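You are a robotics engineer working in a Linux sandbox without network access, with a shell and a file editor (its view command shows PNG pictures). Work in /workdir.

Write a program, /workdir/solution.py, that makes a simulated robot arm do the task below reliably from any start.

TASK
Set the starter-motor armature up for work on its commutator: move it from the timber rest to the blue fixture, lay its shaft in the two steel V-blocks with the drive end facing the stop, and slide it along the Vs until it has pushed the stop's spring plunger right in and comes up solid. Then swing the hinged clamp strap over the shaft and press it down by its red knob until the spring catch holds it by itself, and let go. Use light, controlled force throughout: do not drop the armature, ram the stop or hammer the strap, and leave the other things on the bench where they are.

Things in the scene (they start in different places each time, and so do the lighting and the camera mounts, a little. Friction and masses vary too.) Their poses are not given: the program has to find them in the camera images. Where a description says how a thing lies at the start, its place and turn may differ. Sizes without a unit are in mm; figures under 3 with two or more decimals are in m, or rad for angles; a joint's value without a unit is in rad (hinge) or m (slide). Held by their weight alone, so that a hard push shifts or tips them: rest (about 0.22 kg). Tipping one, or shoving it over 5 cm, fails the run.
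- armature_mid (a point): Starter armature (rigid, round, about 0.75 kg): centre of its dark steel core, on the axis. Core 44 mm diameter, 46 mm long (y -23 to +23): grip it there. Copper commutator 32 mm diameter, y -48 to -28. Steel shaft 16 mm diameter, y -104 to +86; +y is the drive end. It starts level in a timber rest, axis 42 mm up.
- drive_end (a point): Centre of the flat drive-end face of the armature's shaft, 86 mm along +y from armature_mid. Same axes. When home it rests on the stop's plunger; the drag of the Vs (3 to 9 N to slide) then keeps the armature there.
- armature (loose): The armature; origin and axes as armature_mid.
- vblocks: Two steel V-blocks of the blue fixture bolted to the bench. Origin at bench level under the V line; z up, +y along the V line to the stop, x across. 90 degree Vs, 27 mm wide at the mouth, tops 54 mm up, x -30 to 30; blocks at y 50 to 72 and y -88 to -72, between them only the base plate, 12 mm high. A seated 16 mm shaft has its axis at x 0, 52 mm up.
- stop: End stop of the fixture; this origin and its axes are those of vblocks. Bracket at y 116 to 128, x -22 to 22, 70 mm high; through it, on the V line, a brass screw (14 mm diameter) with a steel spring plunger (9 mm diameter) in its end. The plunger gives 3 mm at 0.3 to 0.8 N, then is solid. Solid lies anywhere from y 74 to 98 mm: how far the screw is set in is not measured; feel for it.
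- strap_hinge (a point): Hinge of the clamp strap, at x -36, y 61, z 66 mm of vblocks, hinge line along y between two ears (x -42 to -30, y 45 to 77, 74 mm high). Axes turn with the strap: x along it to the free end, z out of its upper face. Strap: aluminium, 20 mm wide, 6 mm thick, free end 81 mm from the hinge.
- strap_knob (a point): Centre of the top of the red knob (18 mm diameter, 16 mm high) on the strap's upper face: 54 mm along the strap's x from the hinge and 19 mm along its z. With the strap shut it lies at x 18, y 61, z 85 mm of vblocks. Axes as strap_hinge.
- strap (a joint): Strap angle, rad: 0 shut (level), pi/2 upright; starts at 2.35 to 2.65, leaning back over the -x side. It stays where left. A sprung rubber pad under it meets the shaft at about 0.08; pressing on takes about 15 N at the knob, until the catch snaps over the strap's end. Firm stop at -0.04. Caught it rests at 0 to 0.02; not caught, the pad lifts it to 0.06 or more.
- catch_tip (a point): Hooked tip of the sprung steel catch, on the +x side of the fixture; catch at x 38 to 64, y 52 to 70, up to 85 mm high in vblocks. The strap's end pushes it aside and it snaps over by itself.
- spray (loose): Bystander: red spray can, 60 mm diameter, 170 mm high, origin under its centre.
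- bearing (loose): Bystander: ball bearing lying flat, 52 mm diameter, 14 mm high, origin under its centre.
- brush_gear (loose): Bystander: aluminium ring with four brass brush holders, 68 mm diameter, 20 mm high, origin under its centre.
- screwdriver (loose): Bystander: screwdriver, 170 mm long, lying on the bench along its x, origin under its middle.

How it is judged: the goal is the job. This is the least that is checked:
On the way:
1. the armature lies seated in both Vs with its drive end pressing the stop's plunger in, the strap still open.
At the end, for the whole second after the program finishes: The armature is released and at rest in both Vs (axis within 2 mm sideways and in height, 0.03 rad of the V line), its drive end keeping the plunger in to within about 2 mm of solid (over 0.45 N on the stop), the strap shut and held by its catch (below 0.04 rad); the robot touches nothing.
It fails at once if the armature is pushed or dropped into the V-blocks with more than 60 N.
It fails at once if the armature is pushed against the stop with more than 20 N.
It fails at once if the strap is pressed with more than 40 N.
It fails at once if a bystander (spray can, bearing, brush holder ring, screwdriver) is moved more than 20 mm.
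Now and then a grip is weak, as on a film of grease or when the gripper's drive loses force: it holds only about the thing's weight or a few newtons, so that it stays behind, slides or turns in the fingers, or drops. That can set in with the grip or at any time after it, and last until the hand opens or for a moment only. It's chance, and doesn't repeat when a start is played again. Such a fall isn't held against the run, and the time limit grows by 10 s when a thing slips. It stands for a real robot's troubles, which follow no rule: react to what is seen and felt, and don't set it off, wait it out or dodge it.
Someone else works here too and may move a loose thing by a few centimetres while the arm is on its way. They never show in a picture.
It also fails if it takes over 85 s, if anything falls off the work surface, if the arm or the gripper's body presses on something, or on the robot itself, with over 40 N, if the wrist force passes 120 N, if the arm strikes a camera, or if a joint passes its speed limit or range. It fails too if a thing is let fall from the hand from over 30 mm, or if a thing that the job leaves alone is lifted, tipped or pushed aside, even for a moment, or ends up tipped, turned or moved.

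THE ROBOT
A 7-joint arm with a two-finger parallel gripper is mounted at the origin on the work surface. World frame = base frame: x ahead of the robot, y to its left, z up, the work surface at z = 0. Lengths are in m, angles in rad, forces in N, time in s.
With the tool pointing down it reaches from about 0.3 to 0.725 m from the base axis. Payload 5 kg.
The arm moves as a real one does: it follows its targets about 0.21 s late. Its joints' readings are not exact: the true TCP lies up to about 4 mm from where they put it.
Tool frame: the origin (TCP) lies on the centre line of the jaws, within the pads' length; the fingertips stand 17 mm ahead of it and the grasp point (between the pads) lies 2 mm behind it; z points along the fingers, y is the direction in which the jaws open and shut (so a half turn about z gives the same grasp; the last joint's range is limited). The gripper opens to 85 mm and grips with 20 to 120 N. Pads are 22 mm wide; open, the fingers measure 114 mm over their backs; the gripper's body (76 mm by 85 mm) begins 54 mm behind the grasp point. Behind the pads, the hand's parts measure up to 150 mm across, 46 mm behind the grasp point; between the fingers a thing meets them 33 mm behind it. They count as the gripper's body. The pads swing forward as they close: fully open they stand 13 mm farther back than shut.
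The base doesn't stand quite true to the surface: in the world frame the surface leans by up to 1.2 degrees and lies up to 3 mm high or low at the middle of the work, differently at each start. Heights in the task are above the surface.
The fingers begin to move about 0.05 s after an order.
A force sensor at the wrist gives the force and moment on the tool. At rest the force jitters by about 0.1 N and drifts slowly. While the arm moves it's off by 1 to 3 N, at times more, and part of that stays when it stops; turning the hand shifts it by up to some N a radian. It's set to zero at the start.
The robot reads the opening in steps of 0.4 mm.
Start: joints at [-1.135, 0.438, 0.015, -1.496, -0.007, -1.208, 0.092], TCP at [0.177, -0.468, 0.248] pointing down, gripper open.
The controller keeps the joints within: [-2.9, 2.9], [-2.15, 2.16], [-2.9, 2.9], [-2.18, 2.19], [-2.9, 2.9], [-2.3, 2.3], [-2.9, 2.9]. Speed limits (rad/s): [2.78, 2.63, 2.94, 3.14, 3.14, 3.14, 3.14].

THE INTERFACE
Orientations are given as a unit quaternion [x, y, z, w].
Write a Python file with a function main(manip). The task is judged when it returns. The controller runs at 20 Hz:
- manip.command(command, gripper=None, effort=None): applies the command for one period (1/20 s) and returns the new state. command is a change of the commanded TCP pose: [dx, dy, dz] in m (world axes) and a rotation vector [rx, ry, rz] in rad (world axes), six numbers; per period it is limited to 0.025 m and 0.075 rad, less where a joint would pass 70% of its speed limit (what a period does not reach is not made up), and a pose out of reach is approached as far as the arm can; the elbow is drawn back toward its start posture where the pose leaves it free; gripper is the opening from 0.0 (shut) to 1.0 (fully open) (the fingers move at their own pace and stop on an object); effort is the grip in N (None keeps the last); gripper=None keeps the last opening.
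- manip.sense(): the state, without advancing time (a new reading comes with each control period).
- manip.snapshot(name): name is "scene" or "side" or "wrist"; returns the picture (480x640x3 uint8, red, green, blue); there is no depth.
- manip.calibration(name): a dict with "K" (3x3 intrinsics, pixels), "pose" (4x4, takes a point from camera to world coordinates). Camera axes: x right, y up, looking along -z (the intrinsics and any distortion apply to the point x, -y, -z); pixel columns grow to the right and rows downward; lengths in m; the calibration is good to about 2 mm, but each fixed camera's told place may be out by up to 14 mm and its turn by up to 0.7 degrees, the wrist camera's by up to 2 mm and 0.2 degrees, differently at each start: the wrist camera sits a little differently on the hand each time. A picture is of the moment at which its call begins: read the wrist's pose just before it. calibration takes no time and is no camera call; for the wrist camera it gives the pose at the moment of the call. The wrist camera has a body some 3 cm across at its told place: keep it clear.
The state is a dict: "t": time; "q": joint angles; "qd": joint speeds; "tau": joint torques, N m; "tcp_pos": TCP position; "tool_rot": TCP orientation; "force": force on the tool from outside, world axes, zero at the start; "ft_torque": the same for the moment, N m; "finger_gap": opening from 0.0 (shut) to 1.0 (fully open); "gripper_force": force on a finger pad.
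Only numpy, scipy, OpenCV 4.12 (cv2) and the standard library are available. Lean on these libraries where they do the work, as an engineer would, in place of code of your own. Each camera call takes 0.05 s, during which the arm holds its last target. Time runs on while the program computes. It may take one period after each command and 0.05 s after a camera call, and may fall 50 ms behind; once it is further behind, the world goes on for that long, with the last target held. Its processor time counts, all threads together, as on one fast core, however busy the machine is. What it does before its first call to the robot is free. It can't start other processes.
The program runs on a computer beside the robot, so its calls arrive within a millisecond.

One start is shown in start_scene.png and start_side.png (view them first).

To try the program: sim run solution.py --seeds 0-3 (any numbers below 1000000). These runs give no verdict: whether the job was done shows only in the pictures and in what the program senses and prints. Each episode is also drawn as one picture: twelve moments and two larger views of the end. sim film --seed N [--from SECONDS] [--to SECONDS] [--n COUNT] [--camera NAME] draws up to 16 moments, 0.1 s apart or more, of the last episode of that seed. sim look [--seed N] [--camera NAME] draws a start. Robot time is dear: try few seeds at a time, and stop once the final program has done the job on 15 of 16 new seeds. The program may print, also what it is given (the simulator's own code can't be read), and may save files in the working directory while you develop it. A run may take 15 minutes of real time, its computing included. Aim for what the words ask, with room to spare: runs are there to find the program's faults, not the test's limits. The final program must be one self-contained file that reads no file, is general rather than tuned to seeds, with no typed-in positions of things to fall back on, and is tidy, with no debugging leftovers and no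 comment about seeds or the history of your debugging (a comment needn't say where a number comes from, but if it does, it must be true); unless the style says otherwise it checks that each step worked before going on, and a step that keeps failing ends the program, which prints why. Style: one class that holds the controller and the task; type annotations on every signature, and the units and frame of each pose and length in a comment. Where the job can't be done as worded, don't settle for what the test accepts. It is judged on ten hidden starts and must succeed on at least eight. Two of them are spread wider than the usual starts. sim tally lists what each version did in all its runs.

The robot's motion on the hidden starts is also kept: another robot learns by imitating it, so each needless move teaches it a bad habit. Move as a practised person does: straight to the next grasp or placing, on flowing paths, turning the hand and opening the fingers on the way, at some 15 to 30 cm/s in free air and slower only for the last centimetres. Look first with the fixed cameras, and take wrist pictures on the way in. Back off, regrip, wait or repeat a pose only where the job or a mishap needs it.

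View /workdir/start_scene.png

View /workdir/start_side.png

```bash
cd /workdir; ls -la; sim --help; sim run --help; sim look --help; sim film --help; nproc; python3 -c "import scipy,cv2,numpy;print(scipy.__version__,cv2.__version__,numpy.__version__)"; python3 -c "import matplotlib"
```

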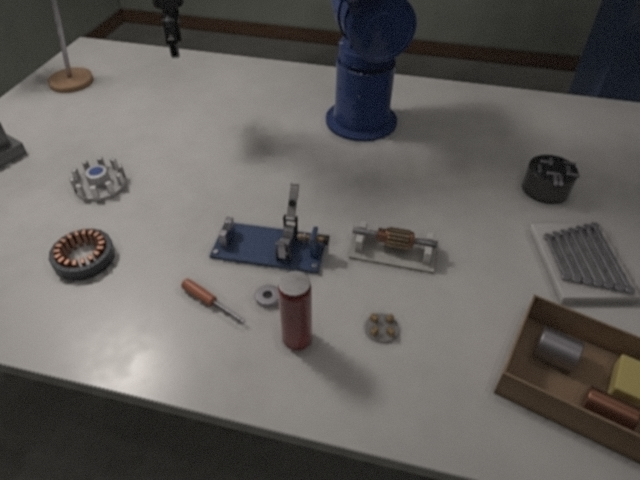

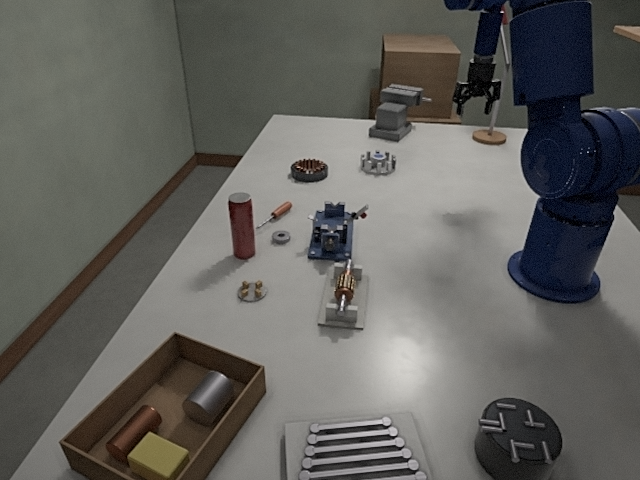

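```text
total 800
drwxr-xr-x  3 agent agent   4096 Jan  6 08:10 .
drwxr-xr-x 23 root  root    4096 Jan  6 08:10 ..
drwxr-xr-x  2 agent agent   4096 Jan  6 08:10 pics
-rw-r--r--  1 agent agent 371707 Jan  1  1970 start_scene.png
-rw-r--r--  1 agent agent 430277 Jan  1  1970 start_side.png
usage: sim [-h] {run,look,film,tally} ...

positional arguments:
  {run,look,film,tally}

options:
  -h, --help            show this help message and exit
usage: sim run [-h] [--seeds SEEDS] [--film] program

positional arguments:
  program

options:
  -h, --help     show this help message and exit
  --seeds SEEDS
  --film
usage: sim look [-h] [--seed SEED] [--camera CAMERA]

options:
  -h, --help       show this help message and exit
  --seed SEED
  --camera CAMERA
usage: sim film [-h] [--seed SEED] [--from START] [--to STOP] [--n N]
                [--camera CAMERA]

options:
  -h, --help       show this help message and exit
  --seed SEED
  --from START
  --to STOP
  --n N
  --camera CAMERA
4
1.16.1 4.12.0 2.3.5
Traceback (most recent call last):
  File "<string>", line 1, in <module>
    import matplotlib
ModuleNotFoundError: No module named 'matplotlib'
```

```bash
cd /workdir; for s in 0 1 2 3 4 5 6 7; do sim look --seed $s; done; sim look --seed 0 --camera wrist; ls -la pics; sim tally
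```

```text
picture: /workdir/pics/look_1.png
picture: /workdir/pics/look_2.png
picture: /workdir/pics/look_3.png
picture: /workdir/pics/look_4.png
picture: /workdir/pics/look_5.png
picture: /workdir/pics/look_6.png
picture: /workdir/pics/look_7.png
picture: /workdir/pics/look_8.png
picture: /workdir/pics/look_9.png
total 3220
drwxr-xr-x 2 agent agent   4096 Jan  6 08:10 .
drwxr-xr-x 3 agent agent   4096 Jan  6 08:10 ..
-rw-r--r-- 1 agent agent 366662 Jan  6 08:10 look_1.png
-rw-r--r-- 1 agent agent 370493 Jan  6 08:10 look_2.png
-rw-r--r-- 1 agent agent 361720 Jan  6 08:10 look_3.png
-rw-r--r-- 1 agent agent 357481 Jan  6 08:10 look_4.png
-rw-r--r-- 1 agent agent 366173 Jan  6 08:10 look_5.png
-rw-r--r-- 1 agent agent 373236 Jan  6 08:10 look_6.png
-rw-r--r-- 1 agent agent 364859 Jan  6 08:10 look_7.png
-rw-r--r-- 1 agent agent 349375 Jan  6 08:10 look_8.png
-rw-r--r-- 1 agent agent 352260 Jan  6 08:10 look_9.png
no runs yet
```

```bash
cd /workdir; python3 -c "
import cv2,numpy as np
im=[cv2.imread(f'pics/look_{i}.png') for i in range(1,10)]
print([i.shape for i in im])
cv2.imwrite('m.png',np.vstack([np.hstack(im[i:i+3]) for i in (0,3,6)]))"
```

View /workdir/m.png

```text
[(480, 640, 3), (480, 640, 3), (480, 640, 3), (480, 640, 3), (480, 640, 3), (480, 640, 3), (480, 640, 3), (480, 640, 3), (480, 640, 3)]
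```

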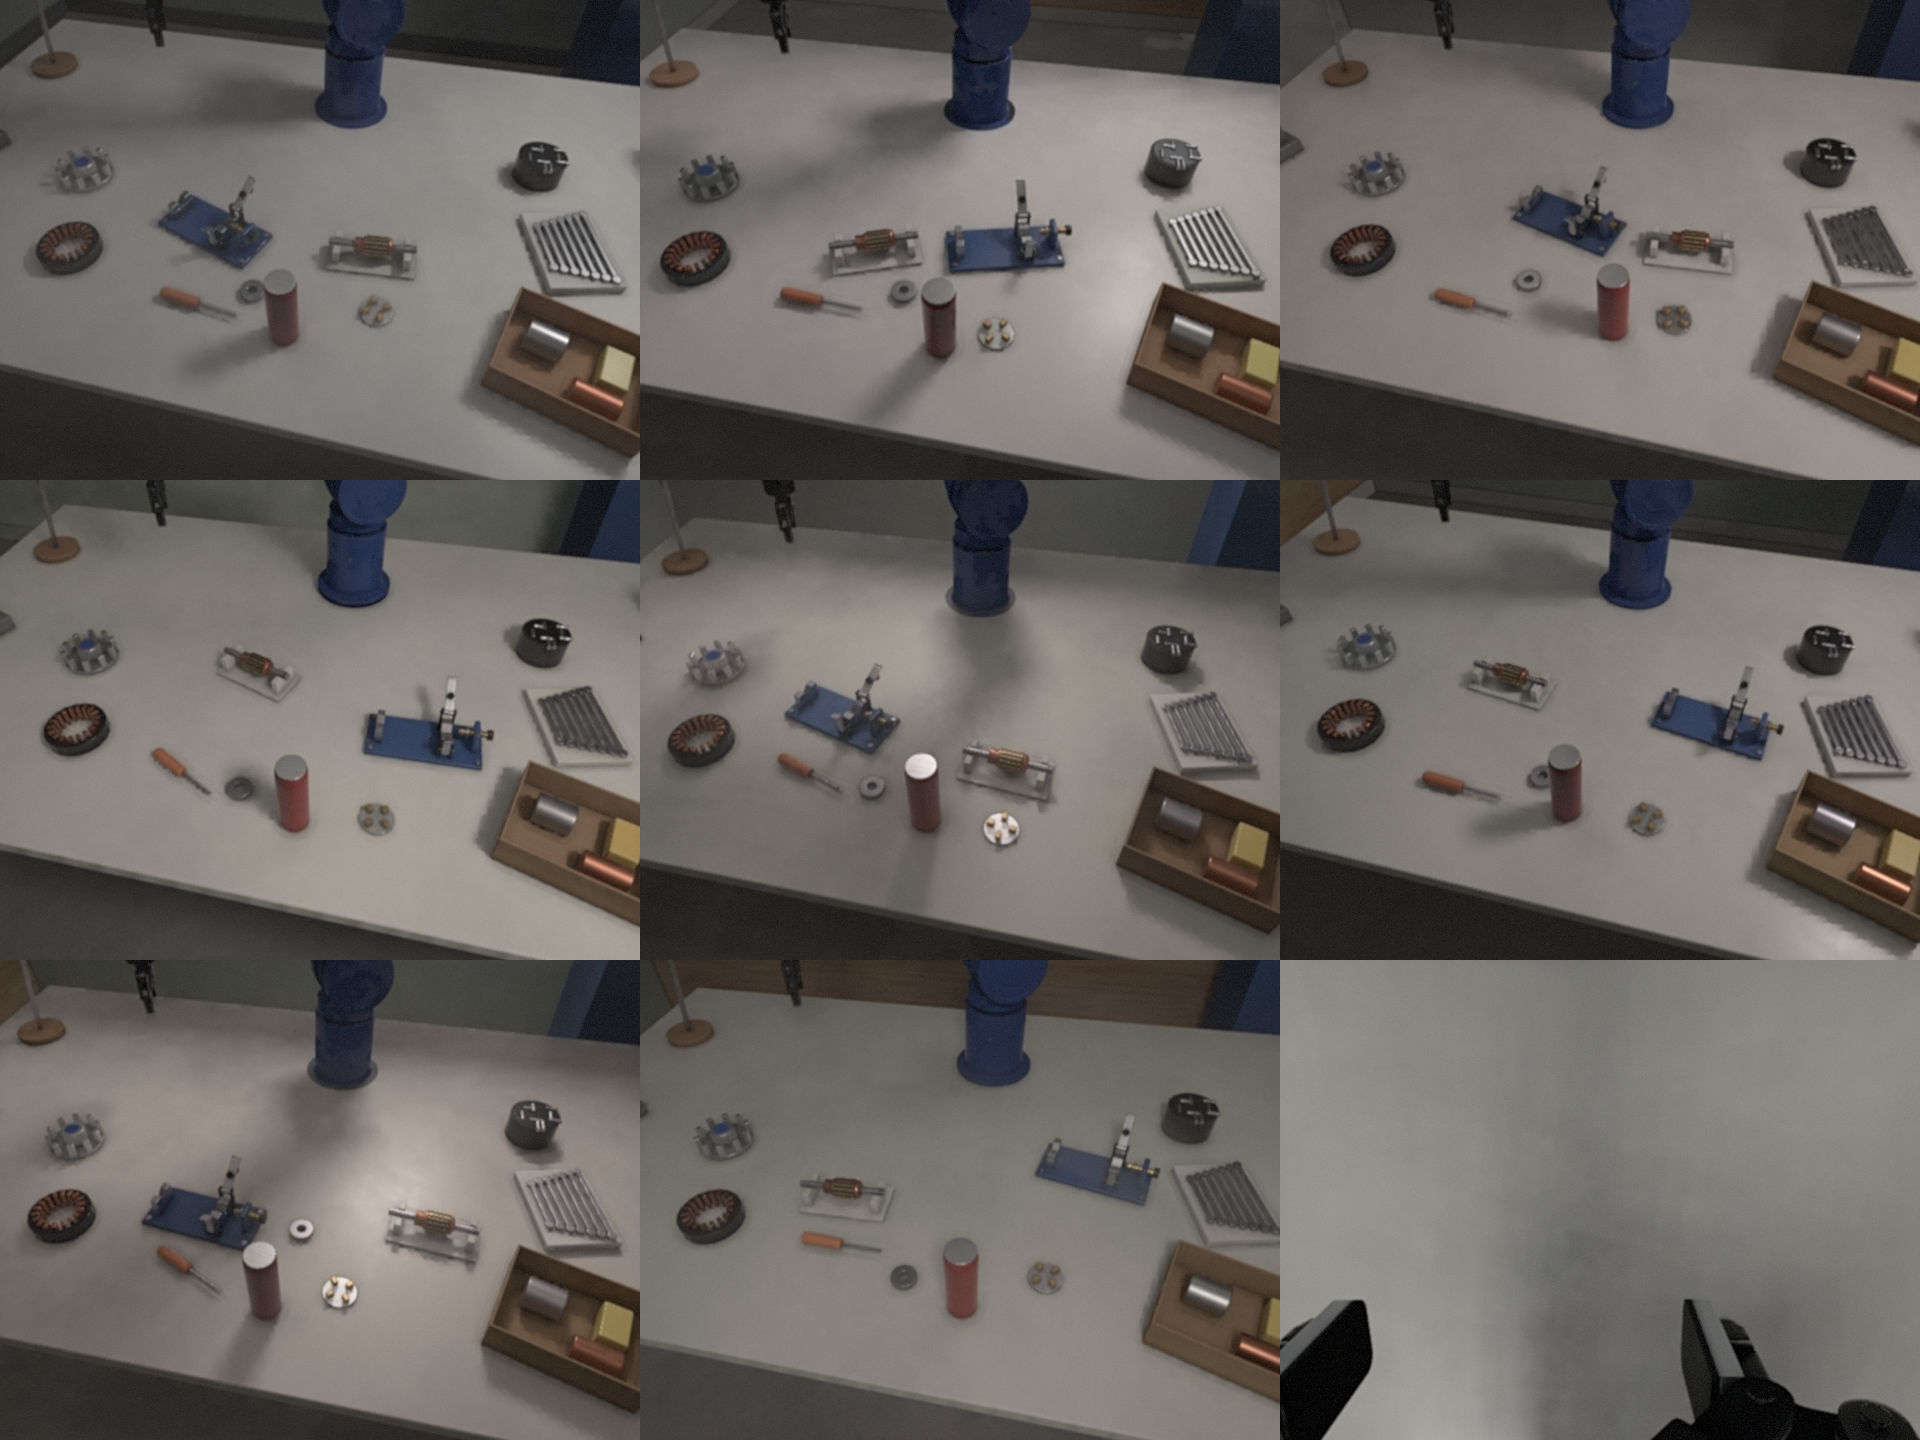

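```bash
cd /workdir; mkdir -p d; cat > probe.py <<'E'
import numpy as np, cv2, pickle, time
from scipy.spatial.transform import Rotation as R
np.set_printoptions(precision=4,suppress=True,linewidth=150)
def main(m):
    s=m.sense(); print(s)
    out={}
    for n in ('scene','side','wrist'):
        c=m.calibration(n); print(n,c); out[n]=(m.snapshot(n),c)
    T=np.eye(4);T[:3,:3]=R.from_quat(s['tool_rot']).as_matrix();T[:3,3]=s['tcp_pos']
    print(T); print(np.linalg.inv(T)@np.array(out['wrist'][1]['pose']))
    pickle.dump(out,open(f'd/p_{int(time.time()*1000)}.pkl','wb'))
E
sim run probe.py --seeds 0-1; ls d
```

```text
seed 0: ran (1.45 s)
  peaks (forces smoothed over 0.04 s; joint_speed as a share of its limit): {'wrist_N': 0.05, 'joint_speed': 0.0}
  printed:
    {'t': 0.0, 'q': array([-1.1347,  0.4381,  0.0151, -1.4968, -0.0067, -1.208 ,  0.0917]), 'qd': array([-0.0015, -0.0006, -0.0012,  0.0003,  0.0008,  0.0019,  0.0002]), 'tau': array([ -0.3891, -51.5242,  -3.3844,  26.3123,  -1.1217,   0.0424,   0.0076]), 'tcp_pos': array([ 0.1764, -0.4675,  0.2478]), 'tool_rot': array([ 0.8225, -0.5687, -0.0005, -0.0004]), 'force': array([0., 0., 0.]), 'ft_torque': array([-0.004 , -0.0026, -0.0061]), 'gripper_force': 0.0, 'finger_gap': 1.0006557377049181}
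    scene {'K': array([[521.4193,   0.    , 319.5846],
           [  0.    , 521.4193, 232.988 ],
           [  0.    ,   0.    ,   1.    ]]), 'pose': array([[-0.2215, -0.7118,  0.6665,  1.3134],
           [ 0.9749, -0.178 ,  0.1338,  0.1907],
           [ 0.0234,  0.6794,  0.7334,  0.9002],
           [ 0.    ,  0.    ,  0.    ,  1.    ]])}
    side {'K': array([[467.6825,   0.    , 322.9378],
           [  0.    , 467.6825, 236.1919],
           [  0.    ,   0.    ,   1.    ]]), 'pose': array([[-0.9894,  0.0947, -0.1097,  0.4648],
           [-0.1434, -0.5283,  0.8369,  0.986 ],
           [ 0.0213,  0.8438,  0.5363,  0.687 ],
           [ 0.    ,  0.    ,  0.    ,  1.    ]])}
    wrist {'K': array([[528.4396,   0.    , 320.9893],
           [  0.    , 528.4396, 242.9791],
           [  0.    ,   0.    ,   1.    ]]), 'pose': array([[-0.9355,  0.3384,  0.1019,  0.183 ],
           [-0.3534, -0.8947, -0.2732, -0.5439],
           [-0.0013, -0.2916,  0.9566,  0.3724],
           [ 0.    ,  0.    ,  0.    ,  1.    ]])}
    [[ 0.3531 -0.9356 -0.0005  0.1764]
     [-0.9356 -0.3531  0.0012 -0.4675]
     [-0.0013 -0.     -1.      0.2478]
     [ 0.      0.      0.      1.    ]]
    [[ 0.0002  0.9569  0.2903  0.0737]
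     [ 1.     -0.0006  0.0011  0.0208]
     [ 0.0013  0.2903 -0.9569 -0.1247]
     [ 0.      0.      0.      1.    ]]
seed 1: ran (1.45 s)
  peaks (forces smoothed over 0.04 s; joint_speed as a share of its limit): {'wrist_N': 0.03, 'joint_speed': 0.0}
  printed:
    {'t': 0.0, 'q': array([-1.1347,  0.4381,  0.0151, -1.4968, -0.0067, -1.208 ,  0.0917]), 'qd': array([-0.0013, -0.    ,  0.0019,  0.001 ,  0.001 ,  0.0018,  0.0008]), 'tau': array([  0.7212, -51.7695,  -2.9799,  26.261 ,  -1.0531,   0.0331,   0.0075]), 'tcp_pos': array([ 0.1764, -0.4675,  0.2478]), 'tool_rot': array([ 0.8225, -0.5687, -0.0005, -0.0004]), 'force': array([0., 0., 0.]), 'ft_torque': array([ 0.006 , -0.0137,  0.0041]), 'gripper_force': 0.0, 'finger_gap': 1.0006557377049181}
    scene {'K': array([[521.4193,   0.    , 319.5846],
           [  0.    , 521.4193, 232.988 ],
           [  0.    ,   0.    ,   1.    ]]), 'pose': array([[-0.1869, -0.6984,  0.6908,  1.3333],
           [ 0.9823, -0.1416,  0.1226,  0.1826],
           [ 0.0122,  0.7015,  0.7125,  0.8374],
           [ 0.    ,  0.    ,  0.    ,  1.    ]])}
    side {'K': array([[467.6825,   0.    , 322.9378],
           [  0.    , 467.6825, 236.1919],
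           [  0.    ,   0.    ,   1.    ]]), 'pose': array([[-0.9935,  0.0614, -0.0958,  0.4758],
           [-0.1138, -0.5273,  0.842 ,  1.0078],
           [ 0.0011,  0.8474,  0.5309,  0.6898],
           [ 0.    ,  0.    ,  0.    ,  1.    ]])}
    wrist {'K': array([[528.4396,   0.    , 320.9893],
           [  0.    , 528.4396, 242.9791],
           [  0.    ,   0.    ,   1.    ]]), 'pose': array([[-0.9355,  0.3383,  0.1019,  0.183 ],
           [-0.3533, -0.8947, -0.2732, -0.5439],
           [-0.0013, -0.2916,  0.9566,  0.3724],
           [ 0.    ,  0.    ,  0.    ,  1.    ]])}
    [[ 0.3531 -0.9356 -0.0005  0.1764]
     [-0.9356 -0.3531  0.0012 -0.4675]
     [-0.0013  0.     -1.      0.2478]
     [ 0.      0.      0.      1.    ]]
    [[ 0.0002  0.9569  0.2903  0.0737]
     [ 1.     -0.0006  0.0011  0.0208]
     [ 0.0013  0.2903 -0.9569 -0.1248]
     [ 0.      0.      0.      1.    ]]
2 run
p_1799223070867.pkl
p_1799223070903.pkl
```

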